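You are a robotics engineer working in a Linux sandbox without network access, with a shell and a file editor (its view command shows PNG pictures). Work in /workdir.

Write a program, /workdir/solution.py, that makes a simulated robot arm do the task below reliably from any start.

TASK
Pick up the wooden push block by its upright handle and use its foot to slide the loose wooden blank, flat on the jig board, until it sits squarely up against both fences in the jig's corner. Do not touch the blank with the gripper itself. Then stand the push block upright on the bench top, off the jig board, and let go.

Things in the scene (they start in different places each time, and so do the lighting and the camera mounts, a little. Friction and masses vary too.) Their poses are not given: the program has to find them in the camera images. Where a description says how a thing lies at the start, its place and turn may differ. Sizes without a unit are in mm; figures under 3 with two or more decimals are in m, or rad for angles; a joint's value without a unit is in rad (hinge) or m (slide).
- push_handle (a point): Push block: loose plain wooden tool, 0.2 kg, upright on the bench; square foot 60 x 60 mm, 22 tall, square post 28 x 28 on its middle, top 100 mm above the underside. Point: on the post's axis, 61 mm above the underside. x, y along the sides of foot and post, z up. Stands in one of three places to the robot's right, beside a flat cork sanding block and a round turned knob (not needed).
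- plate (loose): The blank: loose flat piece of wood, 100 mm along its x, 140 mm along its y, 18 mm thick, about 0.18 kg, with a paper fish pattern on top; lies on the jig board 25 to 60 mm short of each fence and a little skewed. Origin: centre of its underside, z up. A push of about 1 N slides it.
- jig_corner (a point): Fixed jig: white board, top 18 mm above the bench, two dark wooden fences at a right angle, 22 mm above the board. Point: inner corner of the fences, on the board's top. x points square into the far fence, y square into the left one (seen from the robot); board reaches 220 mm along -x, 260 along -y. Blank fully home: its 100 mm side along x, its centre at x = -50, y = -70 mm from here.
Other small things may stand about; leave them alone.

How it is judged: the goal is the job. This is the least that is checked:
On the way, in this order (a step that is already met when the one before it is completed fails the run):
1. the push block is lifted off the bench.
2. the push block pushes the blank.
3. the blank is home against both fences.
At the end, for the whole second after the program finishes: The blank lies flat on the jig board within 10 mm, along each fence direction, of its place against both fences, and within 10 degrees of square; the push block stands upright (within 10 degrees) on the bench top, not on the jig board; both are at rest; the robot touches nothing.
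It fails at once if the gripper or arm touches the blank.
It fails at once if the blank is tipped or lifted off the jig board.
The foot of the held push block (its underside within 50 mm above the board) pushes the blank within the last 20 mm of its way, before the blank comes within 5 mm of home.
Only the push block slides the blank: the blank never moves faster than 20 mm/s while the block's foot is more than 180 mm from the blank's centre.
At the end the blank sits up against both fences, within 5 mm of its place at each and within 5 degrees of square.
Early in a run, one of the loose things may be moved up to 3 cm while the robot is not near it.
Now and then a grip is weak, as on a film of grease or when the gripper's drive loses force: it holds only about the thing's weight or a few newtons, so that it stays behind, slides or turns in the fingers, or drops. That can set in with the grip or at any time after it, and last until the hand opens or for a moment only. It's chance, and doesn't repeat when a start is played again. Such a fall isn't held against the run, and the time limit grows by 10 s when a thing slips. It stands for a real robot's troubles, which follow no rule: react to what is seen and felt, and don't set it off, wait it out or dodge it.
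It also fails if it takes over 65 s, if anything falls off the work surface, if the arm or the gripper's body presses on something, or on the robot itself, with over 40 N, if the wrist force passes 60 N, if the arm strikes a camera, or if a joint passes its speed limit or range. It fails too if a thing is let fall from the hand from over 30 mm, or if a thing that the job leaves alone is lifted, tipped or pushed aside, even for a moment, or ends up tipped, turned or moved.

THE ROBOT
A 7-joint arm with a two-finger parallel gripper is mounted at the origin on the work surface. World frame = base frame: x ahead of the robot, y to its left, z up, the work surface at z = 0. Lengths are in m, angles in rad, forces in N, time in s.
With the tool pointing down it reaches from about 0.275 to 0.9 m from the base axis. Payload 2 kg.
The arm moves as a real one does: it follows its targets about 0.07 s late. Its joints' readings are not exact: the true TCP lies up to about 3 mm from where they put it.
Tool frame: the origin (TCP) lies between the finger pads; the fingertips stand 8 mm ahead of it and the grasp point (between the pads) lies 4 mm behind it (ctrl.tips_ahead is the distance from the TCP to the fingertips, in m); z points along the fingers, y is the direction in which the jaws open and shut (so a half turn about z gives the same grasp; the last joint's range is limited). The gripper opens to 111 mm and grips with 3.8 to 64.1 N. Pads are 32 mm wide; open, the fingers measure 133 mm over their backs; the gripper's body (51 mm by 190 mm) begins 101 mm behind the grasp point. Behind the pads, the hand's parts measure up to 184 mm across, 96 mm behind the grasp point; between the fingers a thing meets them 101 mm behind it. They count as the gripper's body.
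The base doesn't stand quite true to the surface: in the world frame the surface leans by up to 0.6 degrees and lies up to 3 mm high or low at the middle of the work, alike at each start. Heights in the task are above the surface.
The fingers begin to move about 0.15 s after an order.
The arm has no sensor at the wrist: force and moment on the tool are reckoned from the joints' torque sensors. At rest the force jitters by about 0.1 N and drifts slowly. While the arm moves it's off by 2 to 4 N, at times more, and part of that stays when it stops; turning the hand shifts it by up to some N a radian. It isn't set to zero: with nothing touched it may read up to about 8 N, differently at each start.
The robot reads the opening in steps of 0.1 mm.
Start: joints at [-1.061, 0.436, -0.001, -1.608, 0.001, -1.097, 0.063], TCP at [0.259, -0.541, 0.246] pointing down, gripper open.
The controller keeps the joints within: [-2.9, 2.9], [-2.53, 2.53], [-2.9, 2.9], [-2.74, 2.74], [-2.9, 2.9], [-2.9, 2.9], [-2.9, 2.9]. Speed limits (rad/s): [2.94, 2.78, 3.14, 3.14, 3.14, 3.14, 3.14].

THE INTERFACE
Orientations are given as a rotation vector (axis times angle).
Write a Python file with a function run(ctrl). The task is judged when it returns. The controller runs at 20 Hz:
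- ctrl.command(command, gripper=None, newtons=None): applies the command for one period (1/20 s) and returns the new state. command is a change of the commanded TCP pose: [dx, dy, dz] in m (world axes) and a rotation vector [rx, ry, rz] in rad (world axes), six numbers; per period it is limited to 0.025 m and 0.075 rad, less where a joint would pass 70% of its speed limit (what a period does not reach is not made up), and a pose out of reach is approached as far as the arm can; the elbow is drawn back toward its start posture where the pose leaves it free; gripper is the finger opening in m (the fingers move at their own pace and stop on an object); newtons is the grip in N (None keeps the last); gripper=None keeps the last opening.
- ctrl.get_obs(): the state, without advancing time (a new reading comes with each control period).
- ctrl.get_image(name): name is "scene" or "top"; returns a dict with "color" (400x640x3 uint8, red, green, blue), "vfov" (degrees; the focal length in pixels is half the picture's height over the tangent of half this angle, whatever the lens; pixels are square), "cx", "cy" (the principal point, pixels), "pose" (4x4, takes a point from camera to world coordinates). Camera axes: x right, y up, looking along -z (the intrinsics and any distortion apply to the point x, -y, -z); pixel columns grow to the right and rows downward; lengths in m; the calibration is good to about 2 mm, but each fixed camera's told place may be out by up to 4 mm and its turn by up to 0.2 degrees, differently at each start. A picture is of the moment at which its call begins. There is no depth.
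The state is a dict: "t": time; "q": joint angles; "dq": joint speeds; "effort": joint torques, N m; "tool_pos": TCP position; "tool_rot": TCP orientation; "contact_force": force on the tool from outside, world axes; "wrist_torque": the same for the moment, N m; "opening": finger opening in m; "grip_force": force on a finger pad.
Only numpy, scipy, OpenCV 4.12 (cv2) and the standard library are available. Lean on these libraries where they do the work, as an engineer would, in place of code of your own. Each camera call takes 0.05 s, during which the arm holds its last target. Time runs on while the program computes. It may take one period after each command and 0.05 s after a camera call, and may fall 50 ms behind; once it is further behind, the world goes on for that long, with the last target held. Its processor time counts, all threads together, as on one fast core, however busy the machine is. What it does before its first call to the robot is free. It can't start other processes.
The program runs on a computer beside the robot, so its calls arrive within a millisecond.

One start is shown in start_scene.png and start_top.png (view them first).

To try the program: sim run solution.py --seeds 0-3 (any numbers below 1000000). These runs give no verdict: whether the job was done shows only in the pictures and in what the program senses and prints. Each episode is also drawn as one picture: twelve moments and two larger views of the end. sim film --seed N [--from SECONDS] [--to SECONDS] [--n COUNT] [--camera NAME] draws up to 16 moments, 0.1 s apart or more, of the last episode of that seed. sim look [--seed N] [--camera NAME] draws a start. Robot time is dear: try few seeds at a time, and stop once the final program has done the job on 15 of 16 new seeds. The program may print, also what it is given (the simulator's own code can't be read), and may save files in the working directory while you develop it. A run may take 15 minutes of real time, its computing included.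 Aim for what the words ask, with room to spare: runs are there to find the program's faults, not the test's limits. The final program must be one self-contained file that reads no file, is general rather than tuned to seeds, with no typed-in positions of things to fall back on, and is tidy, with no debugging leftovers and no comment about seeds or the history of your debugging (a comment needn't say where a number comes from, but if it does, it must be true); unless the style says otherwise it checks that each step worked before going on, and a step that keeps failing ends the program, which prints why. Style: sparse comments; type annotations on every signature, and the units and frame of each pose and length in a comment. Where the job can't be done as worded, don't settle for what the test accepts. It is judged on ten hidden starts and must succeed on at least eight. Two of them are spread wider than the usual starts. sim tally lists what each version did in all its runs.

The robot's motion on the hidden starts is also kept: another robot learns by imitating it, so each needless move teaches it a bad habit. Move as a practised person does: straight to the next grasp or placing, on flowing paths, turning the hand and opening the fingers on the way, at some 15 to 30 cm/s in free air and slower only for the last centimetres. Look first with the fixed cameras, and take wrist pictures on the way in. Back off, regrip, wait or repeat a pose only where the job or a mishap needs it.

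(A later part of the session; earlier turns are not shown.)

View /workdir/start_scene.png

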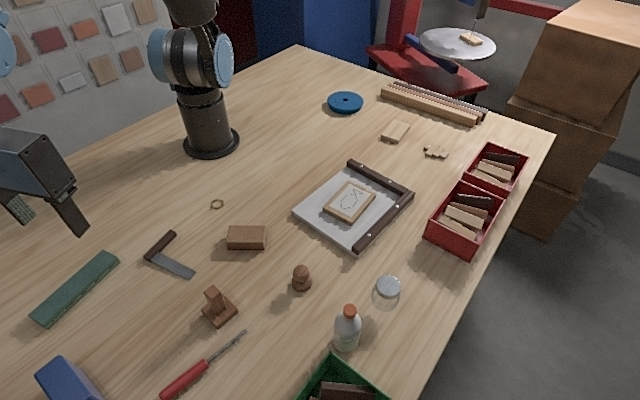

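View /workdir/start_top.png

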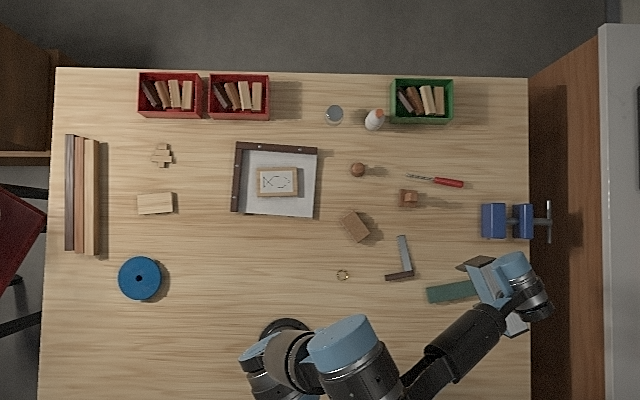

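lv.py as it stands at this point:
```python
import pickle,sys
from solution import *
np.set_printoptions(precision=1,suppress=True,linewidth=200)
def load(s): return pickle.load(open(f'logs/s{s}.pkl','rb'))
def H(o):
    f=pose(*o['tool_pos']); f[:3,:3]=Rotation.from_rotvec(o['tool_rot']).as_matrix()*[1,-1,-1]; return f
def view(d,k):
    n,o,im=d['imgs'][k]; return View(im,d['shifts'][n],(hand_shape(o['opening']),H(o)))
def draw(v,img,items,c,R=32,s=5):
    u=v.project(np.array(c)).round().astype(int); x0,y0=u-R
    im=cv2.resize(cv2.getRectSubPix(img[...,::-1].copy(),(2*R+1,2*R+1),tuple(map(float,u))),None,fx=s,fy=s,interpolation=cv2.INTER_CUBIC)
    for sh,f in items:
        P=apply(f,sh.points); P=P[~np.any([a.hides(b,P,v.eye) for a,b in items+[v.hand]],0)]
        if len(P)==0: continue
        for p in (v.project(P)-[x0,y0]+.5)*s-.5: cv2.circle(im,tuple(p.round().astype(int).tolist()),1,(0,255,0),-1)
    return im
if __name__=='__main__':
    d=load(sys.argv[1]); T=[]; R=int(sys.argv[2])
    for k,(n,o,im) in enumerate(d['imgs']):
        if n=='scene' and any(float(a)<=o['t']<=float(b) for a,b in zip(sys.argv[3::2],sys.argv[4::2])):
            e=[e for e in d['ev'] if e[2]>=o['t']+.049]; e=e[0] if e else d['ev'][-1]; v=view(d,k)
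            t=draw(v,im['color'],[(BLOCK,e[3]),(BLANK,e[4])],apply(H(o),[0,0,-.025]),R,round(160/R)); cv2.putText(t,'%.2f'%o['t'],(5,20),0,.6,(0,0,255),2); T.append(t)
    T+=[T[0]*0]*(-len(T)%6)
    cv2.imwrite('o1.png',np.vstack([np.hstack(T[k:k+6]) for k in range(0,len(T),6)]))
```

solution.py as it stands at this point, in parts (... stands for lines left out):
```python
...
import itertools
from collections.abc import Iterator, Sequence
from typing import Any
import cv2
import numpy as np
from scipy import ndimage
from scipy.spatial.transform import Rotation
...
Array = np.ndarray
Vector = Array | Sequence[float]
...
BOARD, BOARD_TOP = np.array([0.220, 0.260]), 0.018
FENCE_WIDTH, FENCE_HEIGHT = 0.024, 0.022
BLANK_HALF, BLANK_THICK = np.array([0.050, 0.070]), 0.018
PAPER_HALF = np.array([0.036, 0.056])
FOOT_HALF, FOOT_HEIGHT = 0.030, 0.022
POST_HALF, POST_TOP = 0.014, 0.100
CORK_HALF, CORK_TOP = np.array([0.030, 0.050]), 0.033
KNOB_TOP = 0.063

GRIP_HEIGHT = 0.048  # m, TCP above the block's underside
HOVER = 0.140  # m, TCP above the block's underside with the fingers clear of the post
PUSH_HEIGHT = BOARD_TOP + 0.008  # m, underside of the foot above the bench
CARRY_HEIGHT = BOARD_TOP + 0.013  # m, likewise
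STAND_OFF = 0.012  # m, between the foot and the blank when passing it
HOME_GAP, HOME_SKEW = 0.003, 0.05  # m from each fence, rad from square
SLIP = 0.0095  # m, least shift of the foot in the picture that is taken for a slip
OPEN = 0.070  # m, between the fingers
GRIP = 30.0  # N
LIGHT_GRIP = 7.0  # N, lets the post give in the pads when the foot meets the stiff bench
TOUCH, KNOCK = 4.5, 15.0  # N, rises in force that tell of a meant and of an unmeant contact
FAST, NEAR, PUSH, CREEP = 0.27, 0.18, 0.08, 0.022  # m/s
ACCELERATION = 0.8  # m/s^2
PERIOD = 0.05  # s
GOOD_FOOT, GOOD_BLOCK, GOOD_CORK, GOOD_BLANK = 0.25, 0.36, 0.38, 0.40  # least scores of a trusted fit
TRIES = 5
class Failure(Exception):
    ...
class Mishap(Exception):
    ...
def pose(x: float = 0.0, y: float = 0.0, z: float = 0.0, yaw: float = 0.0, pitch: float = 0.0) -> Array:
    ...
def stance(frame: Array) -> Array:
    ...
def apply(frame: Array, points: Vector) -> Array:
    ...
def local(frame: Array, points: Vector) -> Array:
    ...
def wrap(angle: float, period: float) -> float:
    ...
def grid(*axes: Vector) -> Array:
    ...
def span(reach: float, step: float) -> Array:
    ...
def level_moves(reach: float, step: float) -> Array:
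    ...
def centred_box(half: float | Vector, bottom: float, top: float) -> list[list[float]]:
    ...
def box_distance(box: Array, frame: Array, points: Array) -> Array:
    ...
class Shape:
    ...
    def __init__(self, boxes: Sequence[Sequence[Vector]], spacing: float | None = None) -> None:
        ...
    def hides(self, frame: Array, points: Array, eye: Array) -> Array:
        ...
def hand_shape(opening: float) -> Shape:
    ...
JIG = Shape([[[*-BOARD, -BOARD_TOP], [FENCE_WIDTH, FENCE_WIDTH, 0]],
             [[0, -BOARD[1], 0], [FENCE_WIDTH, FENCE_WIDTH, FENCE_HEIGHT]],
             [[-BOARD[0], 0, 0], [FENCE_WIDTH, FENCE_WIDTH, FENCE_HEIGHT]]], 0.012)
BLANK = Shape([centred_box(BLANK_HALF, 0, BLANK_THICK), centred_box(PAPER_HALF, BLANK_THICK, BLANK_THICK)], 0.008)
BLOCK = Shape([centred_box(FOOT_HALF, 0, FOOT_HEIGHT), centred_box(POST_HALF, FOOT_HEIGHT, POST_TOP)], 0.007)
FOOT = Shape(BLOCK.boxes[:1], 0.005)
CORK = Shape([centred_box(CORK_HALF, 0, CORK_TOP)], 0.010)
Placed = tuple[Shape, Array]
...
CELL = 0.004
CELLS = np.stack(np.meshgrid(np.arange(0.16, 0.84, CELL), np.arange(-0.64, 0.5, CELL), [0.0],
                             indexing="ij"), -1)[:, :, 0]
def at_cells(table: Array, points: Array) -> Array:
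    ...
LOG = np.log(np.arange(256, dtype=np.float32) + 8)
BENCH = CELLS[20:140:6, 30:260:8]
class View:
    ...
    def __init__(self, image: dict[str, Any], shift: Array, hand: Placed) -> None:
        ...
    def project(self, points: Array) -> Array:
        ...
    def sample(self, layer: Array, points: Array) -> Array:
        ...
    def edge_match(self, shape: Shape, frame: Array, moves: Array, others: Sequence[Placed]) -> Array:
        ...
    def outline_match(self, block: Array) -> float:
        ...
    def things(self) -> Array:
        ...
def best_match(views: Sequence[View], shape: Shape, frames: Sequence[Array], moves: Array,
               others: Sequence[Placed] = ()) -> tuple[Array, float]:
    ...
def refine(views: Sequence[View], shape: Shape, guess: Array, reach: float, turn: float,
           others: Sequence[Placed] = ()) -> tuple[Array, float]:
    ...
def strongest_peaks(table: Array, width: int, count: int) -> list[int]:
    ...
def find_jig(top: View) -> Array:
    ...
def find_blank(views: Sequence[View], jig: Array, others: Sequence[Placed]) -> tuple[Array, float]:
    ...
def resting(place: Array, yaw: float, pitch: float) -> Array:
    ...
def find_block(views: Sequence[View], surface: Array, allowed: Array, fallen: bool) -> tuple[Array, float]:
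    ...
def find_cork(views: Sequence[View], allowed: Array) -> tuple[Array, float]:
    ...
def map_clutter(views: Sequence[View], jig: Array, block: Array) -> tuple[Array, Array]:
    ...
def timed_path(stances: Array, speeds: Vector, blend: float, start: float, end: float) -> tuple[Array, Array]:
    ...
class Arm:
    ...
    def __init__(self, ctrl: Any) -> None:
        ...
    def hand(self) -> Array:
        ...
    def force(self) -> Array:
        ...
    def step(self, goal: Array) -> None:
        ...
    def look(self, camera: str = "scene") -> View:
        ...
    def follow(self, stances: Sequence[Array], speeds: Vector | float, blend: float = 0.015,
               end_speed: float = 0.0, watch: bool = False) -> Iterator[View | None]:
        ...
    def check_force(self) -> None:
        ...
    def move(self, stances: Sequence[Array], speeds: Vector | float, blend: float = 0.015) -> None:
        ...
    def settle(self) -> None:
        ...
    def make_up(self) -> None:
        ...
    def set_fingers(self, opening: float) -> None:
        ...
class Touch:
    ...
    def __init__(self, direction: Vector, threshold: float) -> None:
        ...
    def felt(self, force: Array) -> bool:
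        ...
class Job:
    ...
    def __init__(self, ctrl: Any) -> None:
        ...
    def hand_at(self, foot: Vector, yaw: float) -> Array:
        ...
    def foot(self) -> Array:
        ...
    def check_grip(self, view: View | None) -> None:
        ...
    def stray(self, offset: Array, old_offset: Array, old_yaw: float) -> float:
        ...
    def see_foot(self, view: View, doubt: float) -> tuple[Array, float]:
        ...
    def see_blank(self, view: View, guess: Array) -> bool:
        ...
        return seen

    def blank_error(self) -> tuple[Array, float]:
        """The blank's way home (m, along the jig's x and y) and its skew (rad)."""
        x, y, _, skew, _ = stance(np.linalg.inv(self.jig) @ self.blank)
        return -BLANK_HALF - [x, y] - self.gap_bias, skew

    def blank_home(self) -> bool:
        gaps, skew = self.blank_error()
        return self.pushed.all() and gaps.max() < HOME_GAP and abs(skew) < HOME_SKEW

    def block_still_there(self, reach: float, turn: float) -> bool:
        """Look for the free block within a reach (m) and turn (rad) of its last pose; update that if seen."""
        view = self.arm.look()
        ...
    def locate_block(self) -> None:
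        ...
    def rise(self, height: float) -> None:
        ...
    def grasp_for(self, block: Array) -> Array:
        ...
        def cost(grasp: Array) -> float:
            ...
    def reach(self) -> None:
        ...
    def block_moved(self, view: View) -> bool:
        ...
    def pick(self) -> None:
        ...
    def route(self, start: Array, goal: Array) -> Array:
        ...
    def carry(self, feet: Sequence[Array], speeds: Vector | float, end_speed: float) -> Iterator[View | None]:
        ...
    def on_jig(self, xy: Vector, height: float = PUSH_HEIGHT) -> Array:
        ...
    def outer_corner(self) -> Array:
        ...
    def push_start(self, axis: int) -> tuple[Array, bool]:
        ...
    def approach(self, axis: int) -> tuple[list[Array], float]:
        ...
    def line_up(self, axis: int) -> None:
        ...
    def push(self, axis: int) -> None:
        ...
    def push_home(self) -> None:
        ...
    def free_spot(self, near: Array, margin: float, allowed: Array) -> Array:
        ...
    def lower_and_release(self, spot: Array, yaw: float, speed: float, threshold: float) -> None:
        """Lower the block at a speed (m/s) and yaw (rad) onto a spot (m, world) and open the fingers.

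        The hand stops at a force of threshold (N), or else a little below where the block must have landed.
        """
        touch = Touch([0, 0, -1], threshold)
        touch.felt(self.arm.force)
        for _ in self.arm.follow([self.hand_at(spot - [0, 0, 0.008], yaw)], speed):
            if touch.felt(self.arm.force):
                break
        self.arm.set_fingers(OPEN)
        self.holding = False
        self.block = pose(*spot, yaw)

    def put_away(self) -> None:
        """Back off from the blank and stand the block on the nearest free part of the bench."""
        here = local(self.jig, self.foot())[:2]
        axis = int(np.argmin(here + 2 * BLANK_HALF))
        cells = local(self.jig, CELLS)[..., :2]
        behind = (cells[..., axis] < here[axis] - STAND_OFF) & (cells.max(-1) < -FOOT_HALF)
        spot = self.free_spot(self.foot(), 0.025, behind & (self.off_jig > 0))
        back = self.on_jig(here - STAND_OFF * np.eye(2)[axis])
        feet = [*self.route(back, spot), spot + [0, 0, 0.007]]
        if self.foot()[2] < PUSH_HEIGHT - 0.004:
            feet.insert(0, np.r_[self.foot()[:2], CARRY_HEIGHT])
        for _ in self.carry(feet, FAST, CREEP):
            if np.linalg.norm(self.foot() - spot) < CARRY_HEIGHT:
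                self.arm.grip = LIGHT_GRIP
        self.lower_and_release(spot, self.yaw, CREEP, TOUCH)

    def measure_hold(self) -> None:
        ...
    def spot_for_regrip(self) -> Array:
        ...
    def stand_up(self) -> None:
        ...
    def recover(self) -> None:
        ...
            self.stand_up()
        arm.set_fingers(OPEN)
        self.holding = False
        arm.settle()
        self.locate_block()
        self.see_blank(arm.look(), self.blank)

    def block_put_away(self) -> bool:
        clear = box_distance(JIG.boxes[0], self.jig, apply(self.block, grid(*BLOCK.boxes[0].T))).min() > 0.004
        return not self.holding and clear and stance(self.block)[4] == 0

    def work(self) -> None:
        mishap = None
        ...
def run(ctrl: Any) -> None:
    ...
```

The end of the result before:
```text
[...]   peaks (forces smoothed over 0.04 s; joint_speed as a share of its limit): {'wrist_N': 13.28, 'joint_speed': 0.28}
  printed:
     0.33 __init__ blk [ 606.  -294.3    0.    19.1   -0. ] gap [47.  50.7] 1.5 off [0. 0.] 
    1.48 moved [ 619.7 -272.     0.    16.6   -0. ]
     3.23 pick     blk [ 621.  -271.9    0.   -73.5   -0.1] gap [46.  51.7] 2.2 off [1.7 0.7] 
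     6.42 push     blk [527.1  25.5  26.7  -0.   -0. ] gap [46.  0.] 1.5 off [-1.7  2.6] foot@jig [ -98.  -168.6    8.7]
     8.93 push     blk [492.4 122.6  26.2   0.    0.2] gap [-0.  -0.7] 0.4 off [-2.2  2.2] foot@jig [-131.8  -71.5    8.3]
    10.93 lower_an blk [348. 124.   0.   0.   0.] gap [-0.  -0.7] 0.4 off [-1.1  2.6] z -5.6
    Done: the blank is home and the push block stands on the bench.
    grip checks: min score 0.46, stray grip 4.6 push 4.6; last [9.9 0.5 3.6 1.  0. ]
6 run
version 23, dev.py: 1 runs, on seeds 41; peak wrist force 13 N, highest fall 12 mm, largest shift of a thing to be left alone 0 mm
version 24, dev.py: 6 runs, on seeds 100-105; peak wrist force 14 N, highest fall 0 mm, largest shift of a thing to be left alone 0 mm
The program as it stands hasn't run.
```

```bash
cd /workdir; python3 - <<'E'
s=open('solution.py').read()
def rep(a,b):
    global s
    assert s.count(a)==1,(s.count(a),a); s=s.replace(a,b)
rep("PUSH_HEIGHT = BOARD_TOP + 0.008","PUSH_HEIGHT = BOARD_TOP + 0.006")
rep("CARRY_HEIGHT = BOARD_TOP + 0.013","CARRY_HEIGHT = BOARD_TOP + 0.012")
rep("spot - [0, 0, 0.008]","spot - [0, 0, 0.011]")
rep("spot + [0, 0, 0.007]","spot + [0, 0, 0.005]")
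rep("""    def blank_home(self) -> bool:
""",'''    def blank_home(self, slack: float = 0.0) -> bool:
        """Whether the blank has been pushed to both fences and is seen there, give or take a slack (m)."""
''')
rep("gaps.max() < HOME_GAP and","gaps.max() < HOME_GAP + slack and")
a=s.index("    def block_put_away"); b=s.index("def run(")
s=s[:a]+'''    def finished(self) -> bool:
        """Whether the blank is home and the free block stands on the bench, clear of the jig."""
        clear = box_distance(JIG.boxes[0], self.jig, apply(self.block, grid(*BLOCK.boxes[0].T))).min() > 0.004
        return self.blank_home(0.0015) and clear and stance(self.block)[4] == 0

    def work(self) -> None:
        mishap = None
        for _ in range(TRIES + 1):
            try:
                if mishap:
                    self.recover()
                if not self.finished():
                    self.pick()
                    self.push_home()
                    self.put_away()
                self.rise(HOVER)
                if not self.block_still_there(0.006, 0.0):
                    self.locate_block()
                self.see_blank(self.arm.look(), self.blank)
                if self.finished():
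                    return
                mishap = Mishap("the blank or the block is not where it was left")
            except Mishap as error:
                mishap = error
            print(f"{self.arm.obs['t']:.1f} s: {mishap}")
        raise Failure(f"too many mishaps, the last: {mishap}")


'''+s[b:]
open('solution.py','w').write(s)
E
python3 - <<'E'
from lv import *
import glob
for f in sorted(glob.glob('logs/s*.pkl')):
    s=f[6:-4]; d=load(s)
    if len(d['imgs'])<10: continue
    V=[view(d,0),view(d,1)]; _,s0=find_blank(V,d['jig'],[(JIG,d['jig'])]); r=[]
    for e in d['ev']:
        if e[0]=='see_blank':
            k=max(k for k,x in enumerate(d['imgs']) if x[1]['t']<e[1]); r.append(refine([view(d,k)],BLANK,e[4],.003,0,[(JIG,d['jig']),(BLOCK,e[3])])[1]/s0)
    k=len(d['imgs'])-1; b,sc=refine([view(d,k)],BLANK,e[4],.006,.06,[(JIG,d['jig'])])
    if r: print(s,'%.2f'%min(r),'end',-BLANK_HALF*1e3-local(d['jig'],b[:3,3])[:2]*1e3,end=' | ')
img=np.full((600,1600,3),255,np.uint8)
for j,s in enumerate((101,103,105)):
    L=load(s)['log']; t=np.array([o['t'] for c,o in L]); P=np.array([o['tool_pos'] for c,o in L]); v=np.linalg.norm(np.diff(P,axis=0),axis=1)/np.diff(t)
    cv2.polylines(img,[np.int32(np.c_[t[1:]*120,195+200*j-v*550])],0,(0,0,200)); cv2.polylines(img,[np.int32(np.c_[t*120,195+200*j-P[:,2]*700])],0,(200,0,0)); cv2.line(img,(0,195+200*j),(1600,195+200*j),(0,0,0))
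cv2.imwrite('o1.png',img)
E
sed -n '/^class Arm/,$p' solution.py
```

View /workdir/o1.png

```text
10 1.03 end [-0.7  1.5] | 100 1.05 end [ 0.1 -0.3] | 101 1.05 end [0. 1.] | 102 1.03 end [-0.6  0.7] | 103 0.87 end [ 0.8 -2.8] | 104 1.06 end [-0.6  0.8] | 105 0.92 end [-0.   0.3] | 11 1.02 end [0.1 3.2] | 12 0.93 end [-3.2  1.4] | 2 1.05 end [-0.1  1.9] | 22 0.94 end [ 0.3 -1.9] | 26 1.01 end [1.4 2.7] | 28 0.84 end [ 0.1 -1.2] | 29 1.02 end [-2.2  1.3] | 3 1.01 end [-0.4 -0.8] | 32 1.02 end [-2.5  1.8] | 33 0.96 end [-0.6  2.5] | 34 1.05 end [-0.4  0.3] | 4 1.01 end [-0.8  0.3] | 41 0.61 end [ 1.8 -2.5] | 43 1.01 end [2.5 0.9] | 44 0.93 end [ 0.5 -2.6] | 5 0.96 end [-1.4  1.4] | 6 0.97 end [0.7 0.4] | 7 0.96 end [0.5 1.1] | 8 1.01 end [ 0.  -2.6] | 9 0.88 end [ 1.1 -2.5] | class Arm:
    """The robot and its cameras."""

    def __init__(self, ctrl: Any) -> None:
        self.ctrl = ctrl
        self.obs = ctrl.get_obs()
        self.target, self.attitude = stance(self.hand), self.hand[:3, :3]  # as ordered
        self.speed = 0.0  # m/s, of the target
        self.opening, self.grip = OPEN, GRIP  # m and N, as ordered
        self.shifts = {"top": np.zeros(3), "scene": np.zeros(3)}  # m, world, to the cameras' told places
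        self.last_look, self.look_soon = 0.0, False  # s; whether a picture is wanted out of turn
        self.free_force = self.force  # N, world, as read with nothing touched

    @property
    def hand(self) -> Array:
        """Measured pose of the hand frame."""
        frame = pose(*self.obs["tool_pos"])
        frame[:3, :3] = Rotation.from_rotvec(self.obs["tool_rot"]).as_matrix() * [1, -1, -1]
        return frame

    @property
    def force(self) -> Array:
        """Force on the tool (N, world), with an unknown offset."""
        return self.obs["contact_force"]

    def step(self, goal: Array) -> None:
        """Move the target toward a stance for one period."""
        change = goal - self.target
        change /= max(1, np.linalg.norm(change[:3]) / 0.024, np.linalg.norm(change[3:]) / 0.074)
        self.target = self.target + change
        before, self.attitude = self.attitude, pose(*self.target)[:3, :3]
        turn = Rotation.from_matrix(self.attitude @ before.T).as_rotvec()
        self.obs = self.ctrl.command(np.r_[change[:3], turn], self.opening, self.grip)
        self.speed = np.linalg.norm(change[:3]) / PERIOD

    def look(self, camera: str = "scene") -> View:
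        self.obs = self.ctrl.get_obs()
        hand = (hand_shape(self.obs["opening"]), self.hand)
        image = self.ctrl.get_image(camera)
        self.obs = self.ctrl.get_obs()
        self.last_look, self.look_soon = self.obs["t"], False
        return View(image, self.shifts[camera], hand)

    def follow(self, stances: Sequence[Array], speeds: Vector | float, blend: float = 0.015,
               end_speed: float = 0.0, watch: bool = False) -> Iterator[View | None]:
        """Move through stances (speeds in m/s, blend in m), yielding each period, at times with a picture."""
        points = np.array([self.target, *stances])
        times, path = timed_path(points, speeds, blend, self.speed, end_speed)
        now = 0.0
        while now < times[-1]:
            # The target is held during a picture, so it leads by half a period just before one.
            picture = watch and (self.look_soon or self.obs["t"] - self.last_look > 2.5 * PERIOD)
            now += PERIOD
            self.step(np.array([np.interp(now + picture * PERIOD / 2, times, column) for column in path.T]))
            ahead = [np.interp([now, now + 1e-3], times, column) for column in path.T[:3]]
            self.speed = np.linalg.norm(np.diff(ahead)) / 1e-3 if now + 1e-3 < times[-1] else end_speed
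            yield None
            if picture:
                now += PERIOD
                yield self.look()

    def check_force(self) -> None:
        """Raise a Mishap at a knock; otherwise follow the reading's drift."""
        change = self.force - self.free_force
        if np.linalg.norm(change) > KNOCK:
            raise Mishap("the hand met something")
        self.free_force = self.free_force + 0.05 * change

    def move(self, stances: Sequence[Array], speeds: Vector | float, blend: float = 0.015) -> None:
        """Move through stances (speeds in m/s, blend in m) and stop."""
        for _ in self.follow(stances, speeds, blend):
            pass

    def settle(self) -> None:
        """Hold the target until the arm has caught up with it."""
        for _ in range(3):
            self.step(self.target)

    def make_up(self) -> None:
        """Make up what the controller has cut from a large swing of the wrist."""
        self.settle()
        self.settle()
        goal, reached = self.target, stance(self.hand)
        reached[3] = goal[3] + wrap(reached[3] - goal[3], 2 * np.pi)
        if np.abs(reached - goal)[:3].max() > 0.005 or np.abs(reached - goal)[3:].max() > 0.015:
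            self.target, self.attitude = reached, self.hand[:3, :3]
            self.move([goal], PUSH)

    def set_fingers(self, opening: float) -> None:
        """Order an opening (m) and stand until the fingers have let go or have stopped on something."""
        self.opening = opening
        for _ in range(30):
            before = self.obs["opening"]
            self.step(self.target)
            now = self.obs["opening"]
            if opening and now > opening - 0.020:
                return
            if not opening and abs(now - before) < 0.0005 and (self.obs["grip_force"] > 0 or now < 0.04):
                return


class Touch:
    """Tells a sudden rise of the force against a motion from the reading's slow drift."""

    def __init__(self, direction: Vector, threshold: float) -> None:
        """direction is the motion's (unit vector, world), threshold the rise that counts (N)."""
        self.direction, self.threshold = np.asarray(direction), threshold
        self.past: list[float] = []

    def felt(self, force: Array) -> bool:
        self.past.append(-force @ self.direction)
        return self.past[-1] - np.median(self.past[-16:-3] or self.past[:1]) > self.threshold


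# ---------------------------------------------------------------- the job

class Job:
    """What is known of the scene, and the steps of the work."""

    def __init__(self, ctrl: Any) -> None:
        self.arm = Arm(ctrl)
        views = top, scene = self.arm.look("top"), self.arm.look("scene")
        by_top = find_jig(top)
        by_scene = refine([scene], JIG, by_top, 0.024, 0.02)[0]
        self.jig = pose(*(stance(by_top) + stance(by_scene)) / 2)
        # Each camera is shifted so that both see the jig in the same place.
        for name, view, jig in (("top", top, by_top), ("scene", scene, by_scene)):
            self.arm.shifts[name] = self.jig[:3, 3] - jig[:3, 3]
            view.eye = view.eye + self.arm.shifts[name]
        self.yaw = stance(self.jig)[3]
        self.off_jig = box_distance(JIG.boxes[0], self.jig, CELLS)
        self.surface = (self.off_jig < 0) * BOARD_TOP
        self.blank, self.blank_score = find_blank(views, self.jig, [(JIG, self.jig)])
        self.block, score = find_block(views, self.surface, self.off_jig > FOOT_HALF / 2, fallen=False)
        if self.blank_score < GOOD_BLANK or score < GOOD_BLOCK:
            raise Failure("the blank or the push block cannot be made out")
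        self.heights, self.bare = map_clutter(views, self.jig, self.block)
        self.fences = np.min([box_distance(box, self.jig, CELLS) for box in JIG.boxes[1:]], 0)
        self.pushed = np.zeros(2, bool)  # whether a push along the jig's x and y has been completed
        self.gap_bias = np.zeros(2)  # m, jig frame: the gaps that are seen with the blank at the fences
        self.held = pose(z=-GRIP_HEIGHT)  # the block in the hand frame
        self.offset = np.zeros(3)  # m, world: where the held block is seen, less where the joints put it
        self.at_grip = self.at_push = (self.offset, 0.0)  # the offset and the hand's yaw (rad) at those times
        self.picked_from = self.block[:3, 3]  # m, world
        self.holding = False

    # ---- watching

    def hand_at(self, foot: Vector, yaw: float) -> Array:
        """Stance that holds the block upright, its underside at foot (m, world), turned by yaw (rad)."""
        goal = stance(pose(*np.asarray(foot) - self.offset, yaw) @ np.linalg.inv(self.held))
        goal[3] = yaw
        return goal

    def foot(self) -> Array:
        """Middle of the held block's underside (m, world) at the hand's target."""
        return apply(pose(*self.arm.target), self.held[:3, 3]) + self.offset

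    def check_grip(self, view: View | None) -> None:
        """Raise a Mishap if the fingers or the picture tell that the block is not held as it was taken."""
        obs = self.arm.obs
        if obs["grip_force"] < self.arm.grip / 2 or abs(obs["opening"] - 2 * POST_HALF) > 0.003:
            raise Mishap("the grip gave way")
        if view is None:
            return
        offset, score = self.see_foot(view, 0.05)
        strayed = max(self.stray(offset, *reference) for reference in (self.at_grip, self.at_push))
        if score < GOOD_FOOT or strayed > SLIP:
            raise Mishap("the block slipped in the fingers")
        self.offset = self.offset + 0.35 * (offset - self.offset)

    def stray(self, offset: Array, old_offset: Array, old_yaw: float) -> float:
        """Change (m) between two offsets (m, world) that the hand's turn since old_yaw (rad) cannot explain."""
        # The post may sit a few millimetres off the middle of the pads, and then swings round with the hand.
        swing = (pose(yaw=self.arm.target[3]) - pose(yaw=old_yaw))[:3, 0]
        change = offset - old_offset
        off_centre = np.clip(change @ swing / (swing @ swing + 1e-9), -0.007, 0.007)
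        return float(np.linalg.norm(change - off_centre * swing))

    def see_foot(self, view: View, doubt: float) -> tuple[Array, float]:
        """Update the held block's pose; give its offset (m, world) from where the joints put it, and a score.

        A fit far from the last offset has to score better by doubt than one near it.
        """
        expected = view.hand[1] @ self.held
        near, far = (refine([view], FOOT, pose(*self.offset) @ expected, reach, 0, [(JIG, self.jig)])
                     for reach in (0.003, 0.018))
        self.block, score = far if far[1] > near[1] + doubt else near
        return self.block[:3, 3] - expected[:3, 3], score

    def see_blank(self, view: View, guess: Array) -> bool:
        """Update the blank's pose from a guessed one; tell whether it could be made out."""
        others = [(JIG, self.jig), (BLOCK, self.block)]
        blank, score = refine([view], BLANK, guess, 0.006, 0.06, others)
        if score < 0.85 * self.blank_score:
            blank, score = max((blank, score), find_blank([view], self.jig, others), key=lambda fit: fit[1])
        seen = score > 0.7 * self.blank_score
        if seen:
            self.blank = blank
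        return seen

    def blank_error(self) -> tuple[Array, float]:
        """The blank's way home (m, along the jig's x and y) and its skew (rad)."""
        x, y, _, skew, _ = stance(np.linalg.inv(self.jig) @ self.blank)
        return -BLANK_HALF - [x, y] - self.gap_bias, skew

    def blank_home(self, slack: float = 0.0) -> bool:
        """Whether the blank has been pushed to both fences and is seen there, give or take a slack (m)."""
        gaps, skew = self.blank_error()
        return self.pushed.all() and gaps.max() < HOME_GAP + slack and abs(skew) < HOME_SKEW

    def block_still_there(self, reach: float, turn: float) -> bool:
        """Look for the free block within a reach (m) and turn (rad) of its last pose; update that if seen."""
        view = self.arm.look()
        block, score = refine([view], BLOCK, self.block, reach, turn, [(JIG, self.jig)])
        if score < GOOD_BLOCK or view.outline_match(block) < 0.1:
            return False
        self.block = block
        return True

    def locate_block(self) -> None:
        """Find the block, which the hand has let go of, near where it was last seen."""
        if self.block_still_there(0.015, 0.25):
            return
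        self.rise(HOVER + 0.04)
        near = (np.linalg.norm((CELLS - self.block[:3, 3])[..., :2], axis=-1) < 0.16) & (self.fences > 0.01)
        for _ in range(3):
            self.block, _ = find_block([self.arm.look()], self.surface, near, fallen=True)
            # A second look shows whether it has come to rest.
            if self.block_still_there(0.003, 0.0):
                return
        raise Failure("the push block is lost")

    # ---- picking up

    def rise(self, height: float) -> None:
        """Lift the open hand straight up to a height (m, world)."""
        if self.arm.target[2] < height:
            self.arm.move([np.r_[self.arm.target[:2], height, self.arm.target[3:]]], FAST)

    def grasp_for(self, block: Array) -> Array:
        """Stance that grips the post with least turning, the hand clear of tall things."""
        x, y, z, yaw, pitch = stance(block)
        if pitch:
            reach = GRIP_HEIGHT if pitch < 1 else 0.064
            tcp = apply(block, [0, 0, reach]) + [0, 0, 0.004]
            options = [np.r_[tcp, yaw + k * np.pi, (-1) ** k * min(pitch, 0.88)] for k in range(-3, 2)]
        else:
            options = [np.array([x, y, z + GRIP_HEIGHT, yaw + k * np.pi / 2, 0]) for k in range(-5, 5)]
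        # The undersides of the open fingers and of the hand's body, with a margin (m, hand frame).
        underside = np.vstack([grid(span(0.02, 0.005), np.array([-1, -0.8, 0.8, 1]) * (OPEN / 2 + 0.018), [-0.012]),
                               grid(span(0.04, 0.01), span(0.11, 0.01), [0.07])])

        def cost(grasp: Array) -> float:
            points = apply(pose(*grasp), underside)
            blocked = np.sum(at_cells(self.heights, points) > points[:, 2])
            return abs(grasp[3] - self.arm.target[3]) + 0.9 * abs(grasp[3] - self.yaw) + 0.3 * blocked

        return min(options, key=cost)

    def reach(self) -> None:
        """Bring the fingers around the post and start to shut them; follow the block if it is moved."""
        arm = self.arm
        arm.opening, arm.grip = OPEN, GRIP
        for _ in range(TRIES):
            grasp = self.grasp_for(self.block)
            above = grasp + [0, 0, HOVER - GRIP_HEIGHT, 0, 0]
            away = grasp - arm.target
            if np.linalg.norm(away[:2]) < 0.012 and np.abs(away[3:]).max() < 0.3:
                path = [grasp]
            elif arm.target[2] < above[2] - 0.03:
                path = [np.r_[arm.target[:2], above[2], arm.target[3:]], above, grasp]
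            else:
                path = [above, grasp]
            if abs(away[4]) > 0.3:
                arm.move(path[:-1], NEAR)
                arm.make_up()
                path = [grasp]
            speeds = [FAST] * (len(path) - 1) + [PUSH if grasp[4] else NEAR]
            blend = 0.045 if len(path) == 2 and np.linalg.norm(away[:2]) > 0.06 else 0.015
< truncated lines 281-299 >
...K, [self.block], level_moves(0.006, 0.002))
        if score > 0.5 or stance(self.block)[4]:
            return False
        frames = [self.block @ pose(yaw=yaw) for yaw in span(0.6, 0.2)]
        block, _ = best_match([view], BLOCK, frames, level_moves(0.04, 0.004))
        block, new_score = refine([view], BLOCK, block, 0.003, 0.15)
        if new_score < score + 0.08 or view.outline_match(block) < 0.3:
            return False
        self.block = block
        return True

    def pick(self) -> None:
        arm = self.arm
        self.reach()
        arm.set_fingers(0.0)
        self.holding = True
        view = arm.look()
        _, _, surface, yaw, pitch = stance(self.block)
        self.offset, self.picked_from = np.zeros(3), self.block[:3, 3]
        if pitch:
            reverse = np.cos(arm.target[3] - yaw) < 0
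            self.held = np.linalg.inv(pose(*arm.target)) @ self.block @ pose(yaw=np.pi * reverse)
            raise Mishap("the block has to be stood up first")
        self.held = pose(z=surface - view.hand[1][2, 3])
        self.offset, score = self.see_foot(view, 0.02)
        self.at_grip = self.at_push = (self.offset, arm.target[3])
        if score < GOOD_FOOT:
            raise Mishap("the block is not seen in the fingers")
        self.check_grip(None)
        self.see_blank(view, self.blank)

    # ---- carrying and pushing

    def route(self, start: Array, goal: Array) -> Array:
        """Points for the foot (m, world) from above start to above goal: low, around or over other things."""
        heights = np.maximum(self.heights, (self.fences < 0) * (BOARD_TOP + FENCE_HEIGHT))
        disc = cv2.getStructuringElement(cv2.MORPH_ELLIPSE, (27, 27))
        needed = np.maximum(cv2.dilate(heights.astype(np.float32), disc) + 0.010, CARRY_HEIGHT)
        share = np.linspace(0, 1, 25)[:, None]
        chord = (goal - start) * [1, 1, 0]
        routes = []
        for bow in span(0.3, 0.1):
            points = start + share * chord + 4 * bow * share * (1 - share) * np.cross([0, 0, 1], chord)
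            way = np.r_[0, np.cumsum(np.linalg.norm(np.diff(points, axis=0), axis=1))]
            points[:, 2] = (at_cells(needed, points) - 0.6 * np.maximum(np.abs(way - way[:, None]) - 0.01, 0)).max(1)
            cramped = np.linalg.norm(points[:, :2], axis=1).min() < 0.29
            routes.append((way[-1] + 1.5 * points[:, 2].max() + cramped * abs(bow), points))
        return min(routes, key=lambda item: item[0])[1]

    def carry(self, feet: Sequence[Array], speeds: Vector | float, end_speed: float) -> Iterator[View | None]:
        """Take the foot through points (m, world) at speeds (m/s), squaring it to the jig on the way."""
        feet = np.array(feet)
        way = np.cumsum(np.linalg.norm(np.diff(feet[:, :2], axis=0, prepend=[self.foot()[:2]]), axis=1))
        yaws = np.interp(way, [0, max(way[-1] - 0.05, 0.005)], [self.arm.target[3], self.yaw])
        stances = [self.hand_at(foot, yaw) for foot, yaw in zip(feet, yaws)]
        for view in self.arm.follow(stances, speeds, end_speed=end_speed, watch=True):
            self.check_grip(view)
            yield view
            # The grip's own preload against the bench is gone once the foot is up.
            if self.foot()[2] > PUSH_HEIGHT - 0.004:
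                self.arm.check_force()

    def on_jig(self, xy: Vector, height: float = PUSH_HEIGHT) -> Array:
        """The point (m, world) at xy (m, jig frame) and a height (m) above the bench."""
        return apply(self.jig, [*xy, height - BOARD_TOP])

    def outer_corner(self) -> Array:
        """Where the foot (m, jig frame) just clears the blank along both axes."""
        corners = local(self.jig, apply(self.blank, grid(*BLANK.boxes[0].T)))
        return corners[:, :2].min(0) - FOOT_HALF - STAND_OFF

    def push_start(self, axis: int) -> tuple[Array, bool]:
        """Where the foot (m, jig frame) starts a push along this axis, and whether it has room there."""
        forward = np.eye(2)[axis]
        middle = np.where(forward, self.outer_corner(), local(self.jig, self.blank[:3, 3])[:2])
        for closer, aside in grid([0, STAND_OFF / 2], [0, -0.015, 0.015]):
            start = middle + closer * forward + aside * (1 - forward)
            sole = apply(self.jig, level_moves(FOOT_HALF + 0.003, 0.003) + [*start, 0])
            if not at_cells(self.heights, sole).any():
                return start, True
        return middle + STAND_OFF / 2 * forward, False

    def approach(self, axis: int) -> tuple[list[Array], float]:
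        """Points for the foot (m, world) that lead round the blank to a push's start, and a speed (m/s)."""
        forward, corner, (start, _) = np.eye(2)[axis], self.outer_corner(), self.push_start(axis)
        foot = self.foot()
        here = local(self.jig, foot)[:2]
        beside = here[axis] > corner[axis] + STAND_OFF + 0.01
        on_board = foot[2] > BOARD_TOP - 0.004 and box_distance(JIG.boxes[0], self.jig, foot) < 0
        if on_board:
            feet = [np.r_[foot[:2], PUSH_HEIGHT]]
            if beside:
                feet += [self.on_jig(np.where(forward, here - 0.01, np.minimum(here, corner))), self.on_jig(corner)]
        else:
            feet = list(self.route(foot, self.on_jig(corner if beside else start - 0.03 * forward)))
            if feet[-1][2] > CARRY_HEIGHT + 0.003 and not beside:
                feet.append(self.on_jig(start, feet[-1][2]))
        if beside:
            feet += [self.on_jig(start - 0.004 * forward), self.on_jig(start + 0.006 * forward)]
        else:
            feet.append(self.on_jig(start))
        return feet, NEAR if on_board else FAST

    def line_up(self, axis: int) -> None:
        """Bring the foot behind the blank for a push along this axis; follow the blank if it is moved."""
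        for _ in range(TRIES):
            planned = self.blank[:3, 3]
            for view in self.carry(*self.approach(axis), PUSH):
                if view and np.linalg.norm(self.foot() - planned) > 0.15 and self.see_blank(view, self.blank):
                    if np.linalg.norm(self.blank[:3, 3] - planned) > 0.006:
                        break
            else:
                return
        raise Failure("the blank does not stay in one place")

    def push(self, axis: int) -> None:
        """Push the blank along this axis of the jig until the fence is felt, and see where it went."""
        self.line_up(axis)
        self.at_push = (self.offset, self.yaw)
        forward = np.eye(2)[axis]
        end = local(self.jig, self.foot())[:2]
        end[axis] = -2 * BLANK_HALF[axis] - FOOT_HALF
        # A slight lean toward the other fence keeps a blank that is already there against it.
        end += 0.002 * (1 - forward)
        feet = [self.on_jig(end - 0.004 * forward), self.on_jig(end + 0.012 * forward)]
        touch = Touch(self.jig[:3, axis], TOUCH)
        felt = any(touch.felt(self.arm.force) for _ in self.carry(feet, [PUSH, CREEP], 0.0))
        self.arm.speed = 0.0
        view = self.arm.look()
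        self.check_grip(view)
        self.pushed[axis] = True
        guess = local(self.jig, self.blank[:3, 3])
        guess[axis] = -BLANK_HALF[axis]
        if not self.see_blank(view, self.jig @ pose(*guess)):
            raise Failure("the blank is not in sight after a push")
        if felt:
            self.gap_bias[axis] = np.clip(self.gap_bias[axis] + self.blank_error()[0][axis], 0, 0.002)

    def push_home(self) -> None:
        """Push to the left fence and then to the far one, unless there is no room to start that way."""
        for _ in range(TRIES + 1):
            if self.blank_home():
                return
            short = (self.blank_error()[0] >= HOME_GAP) | ~self.pushed
            self.push(int(short[1] and (self.push_start(1)[1] or not short[0])))
        if not self.blank_home():
            raise Failure("the blank will not go home")

    # ---- setting down

    def free_spot(self, near: Array, margin: float, allowed: Array) -> Array:
        """The surface point (m, world) nearest to near where the foot has a margin (m) all round."""
        room = ndimage.distance_transform_edt(self.bare, CELL) - FOOT_HALF * np.sqrt(2)
        on_bench = np.minimum(room, self.off_jig - FOOT_HALF) > margin
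        to_blank = box_distance(BLANK.boxes[0], self.blank, CELLS)
        on_board = (self.off_jig < -0.016) & (np.minimum(self.fences, to_blank) - FOOT_HALF > margin)
        radius = np.linalg.norm(CELLS, axis=-1)
        spots = (CELLS + self.surface[..., None] * [0, 0, 1])[
            (on_bench | on_board) & allowed & (radius > 0.31) & (radius < 0.78)]
        if not len(spots):
            raise Failure("there is no room to stand the push block")
        return spots[np.argmin(np.linalg.norm((spots - near)[:, :2], axis=1))]

    def lower_and_release(self, spot: Array, yaw: float, speed: float, threshold: float) -> None:
        """Lower the block at a speed (m/s) and yaw (rad) onto a spot (m, world) and open the fingers.

        The hand stops at a force of threshold (N), or else a little below where the block must have landed.
        """
        touch = Touch([0, 0, -1], threshold)
        touch.felt(self.arm.force)
        for _ in self.arm.follow([self.hand_at(spot - [0, 0, 0.011], yaw)], speed):
            if touch.felt(self.arm.force):
                break
        self.arm.set_fingers(OPEN)
        self.holding = False
        self.block = pose(*spot, yaw)

    def put_away(self) -> None:
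        """Back off from the blank and stand the block on the nearest free part of the bench."""
        here = local(self.jig, self.foot())[:2]
        axis = int(np.argmin(here + 2 * BLANK_HALF))
        cells = local(self.jig, CELLS)[..., :2]
        behind = (cells[..., axis] < here[axis] - STAND_OFF) & (cells.max(-1) < -FOOT_HALF)
        spot = self.free_spot(self.foot(), 0.025, behind & (self.off_jig > 0))
        back = self.on_jig(here - STAND_OFF * np.eye(2)[axis])
        feet = [*self.route(back, spot), spot + [0, 0, 0.005]]
        if self.foot()[2] < PUSH_HEIGHT - 0.004:
            feet.insert(0, np.r_[self.foot()[:2], CARRY_HEIGHT])
        for _ in self.carry(feet, FAST, CREEP):
            if np.linalg.norm(self.foot() - spot) < CARRY_HEIGHT:
                self.arm.grip = LIGHT_GRIP
        self.lower_and_release(spot, self.yaw, CREEP, TOUCH)

    def measure_hold(self) -> None:
        """Work out how far the block has turned between the jaws, however far it has slid."""
        view = self.arm.look()
        self.offset = self.at_push[0]
        hand = pose(*self.offset) @ view.hand[1]
        fits = []
        for pitch, aside in grid(span(1.2, 0.1), span(0.016, 0.008)):
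            frame = hand @ pose(aside, pitch=pitch) @ pose(z=-GRIP_HEIGHT)
            moves = grid(span(0.003, 0.003), span(0.003, 0.003), np.arange(-0.06, 0.01, 0.003)) @ frame[:3, :3].T
            moves = moves[moves[:, 2] + apply(frame, FOOT.points)[:, 2].min() > -0.010]
            if len(moves):
                block, score = best_match([view], BLOCK, [frame], moves, [(JIG, self.jig)])
                fits.append((score + 0.2 * view.outline_match(block) - 2 * abs(aside) - 0.03 * abs(pitch), pitch, block))
        _, pitch, self.block = max(fits, key=lambda fit: fit[0])
        # A block that leans only a little settles upright by itself.
        self.held = pose(pitch=pitch * (abs(pitch) > 0.35)) @ pose(z=-GRIP_HEIGHT)
        self.see_blank(view, self.blank)

    def spot_for_regrip(self) -> Array:
        """The nearest surface point (m, world) on which the badly held block can stand."""
        foot = self.foot()
        if np.linalg.norm((foot - self.picked_from)[:2]) < 0.012 and abs(self.arm.target[4]) < 0.1:
            return np.r_[foot[:2], self.picked_from[2]]
        if not at_cells(self.heights + self.surface, foot + level_moves(FOOT_HALF + 0.016, CELL)).any():
            return foot * [1, 1, 0]
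        # A block that has slid down beside the board cannot be moved onto it.
        over_board = box_distance(JIG.boxes[0], self.jig, foot) < FOOT_HALF * (self.block[2, 3] > 0.008)
        return self.free_spot(foot, 0.010, (self.surface == 0) | over_board)

    def stand_up(self) -> None:
        """Stand a badly held block upright close by, unless it drops on the way."""
        arm = self.arm
        path = []
        if abs(arm.target[4]) > 0.1:
            path.append(arm.target + [0, 0, 0.05, 0, 0])
        else:
            self.measure_hold()
        spot, yaw = self.spot_for_regrip(), arm.target[3]
        path.append(self.hand_at(np.r_[spot[:2], max(self.foot()[2], spot[2] + 0.008) + 0.02 * len(path)], yaw))
        for _ in arm.follow(path, NEAR if len(path) > 1 else PUSH):
            if arm.obs["opening"] < POST_HALF:
                return
        if abs(arm.target[4]) > 0.1:
            arm.make_up()
        # The hand goes all the way down, and a post that has slid out slides back between the pads.
        arm.grip = LIGHT_GRIP
        arm.settle()
        self.lower_and_release(spot, yaw, PUSH / 2, 2 * KNOCK)

    def recover(self) -> None:
        """After a mishap, get the block out of the hand and find it and the blank again."""
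        arm = self.arm
        arm.settle()
        if not self.holding:
            arm.set_fingers(OPEN)
            self.rise(self.block[2, 3] + HOVER)
        elif arm.obs["opening"] > POST_HALF:
            self.stand_up()
        arm.set_fingers(OPEN)
        self.holding = False
        arm.settle()
        self.locate_block()
        self.see_blank(arm.look(), self.blank)

    def finished(self) -> bool:
        """Whether the blank is home and the free block stands on the bench, clear of the jig."""
        clear = box_distance(JIG.boxes[0], self.jig, apply(self.block, grid(*BLOCK.boxes[0].T))).min() > 0.004
        return self.blank_home(0.0015) and clear and stance(self.block)[4] == 0

    def work(self) -> None:
        mishap = None
        for _ in range(TRIES + 1):
            try:
                if mishap:
                    self.recover()
                if not self.finished():
                    self.pick()
                    self.push_home()
                    self.put_away()
                self.rise(HOVER)
                if not self.block_still_there(0.006, 0.0):
                    self.locate_block()
                self.see_blank(self.arm.look(), self.blank)
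                if self.finished():
                    return
                mishap = Mishap("the blank or the block is not where it was left")
            except Mishap as error:
                mishap = error
            print(f"{self.arm.obs['t']:.1f} s: {mishap}")
        raise Failure(f"too many mishaps, the last: {mishap}")


def run(ctrl: Any) -> None:
    try:
        Job(ctrl).work()
        print("Done: the blank is home and the push block stands on the bench.")
    except Failure as failure:
        print(f"Stopped: {failure}.")
```

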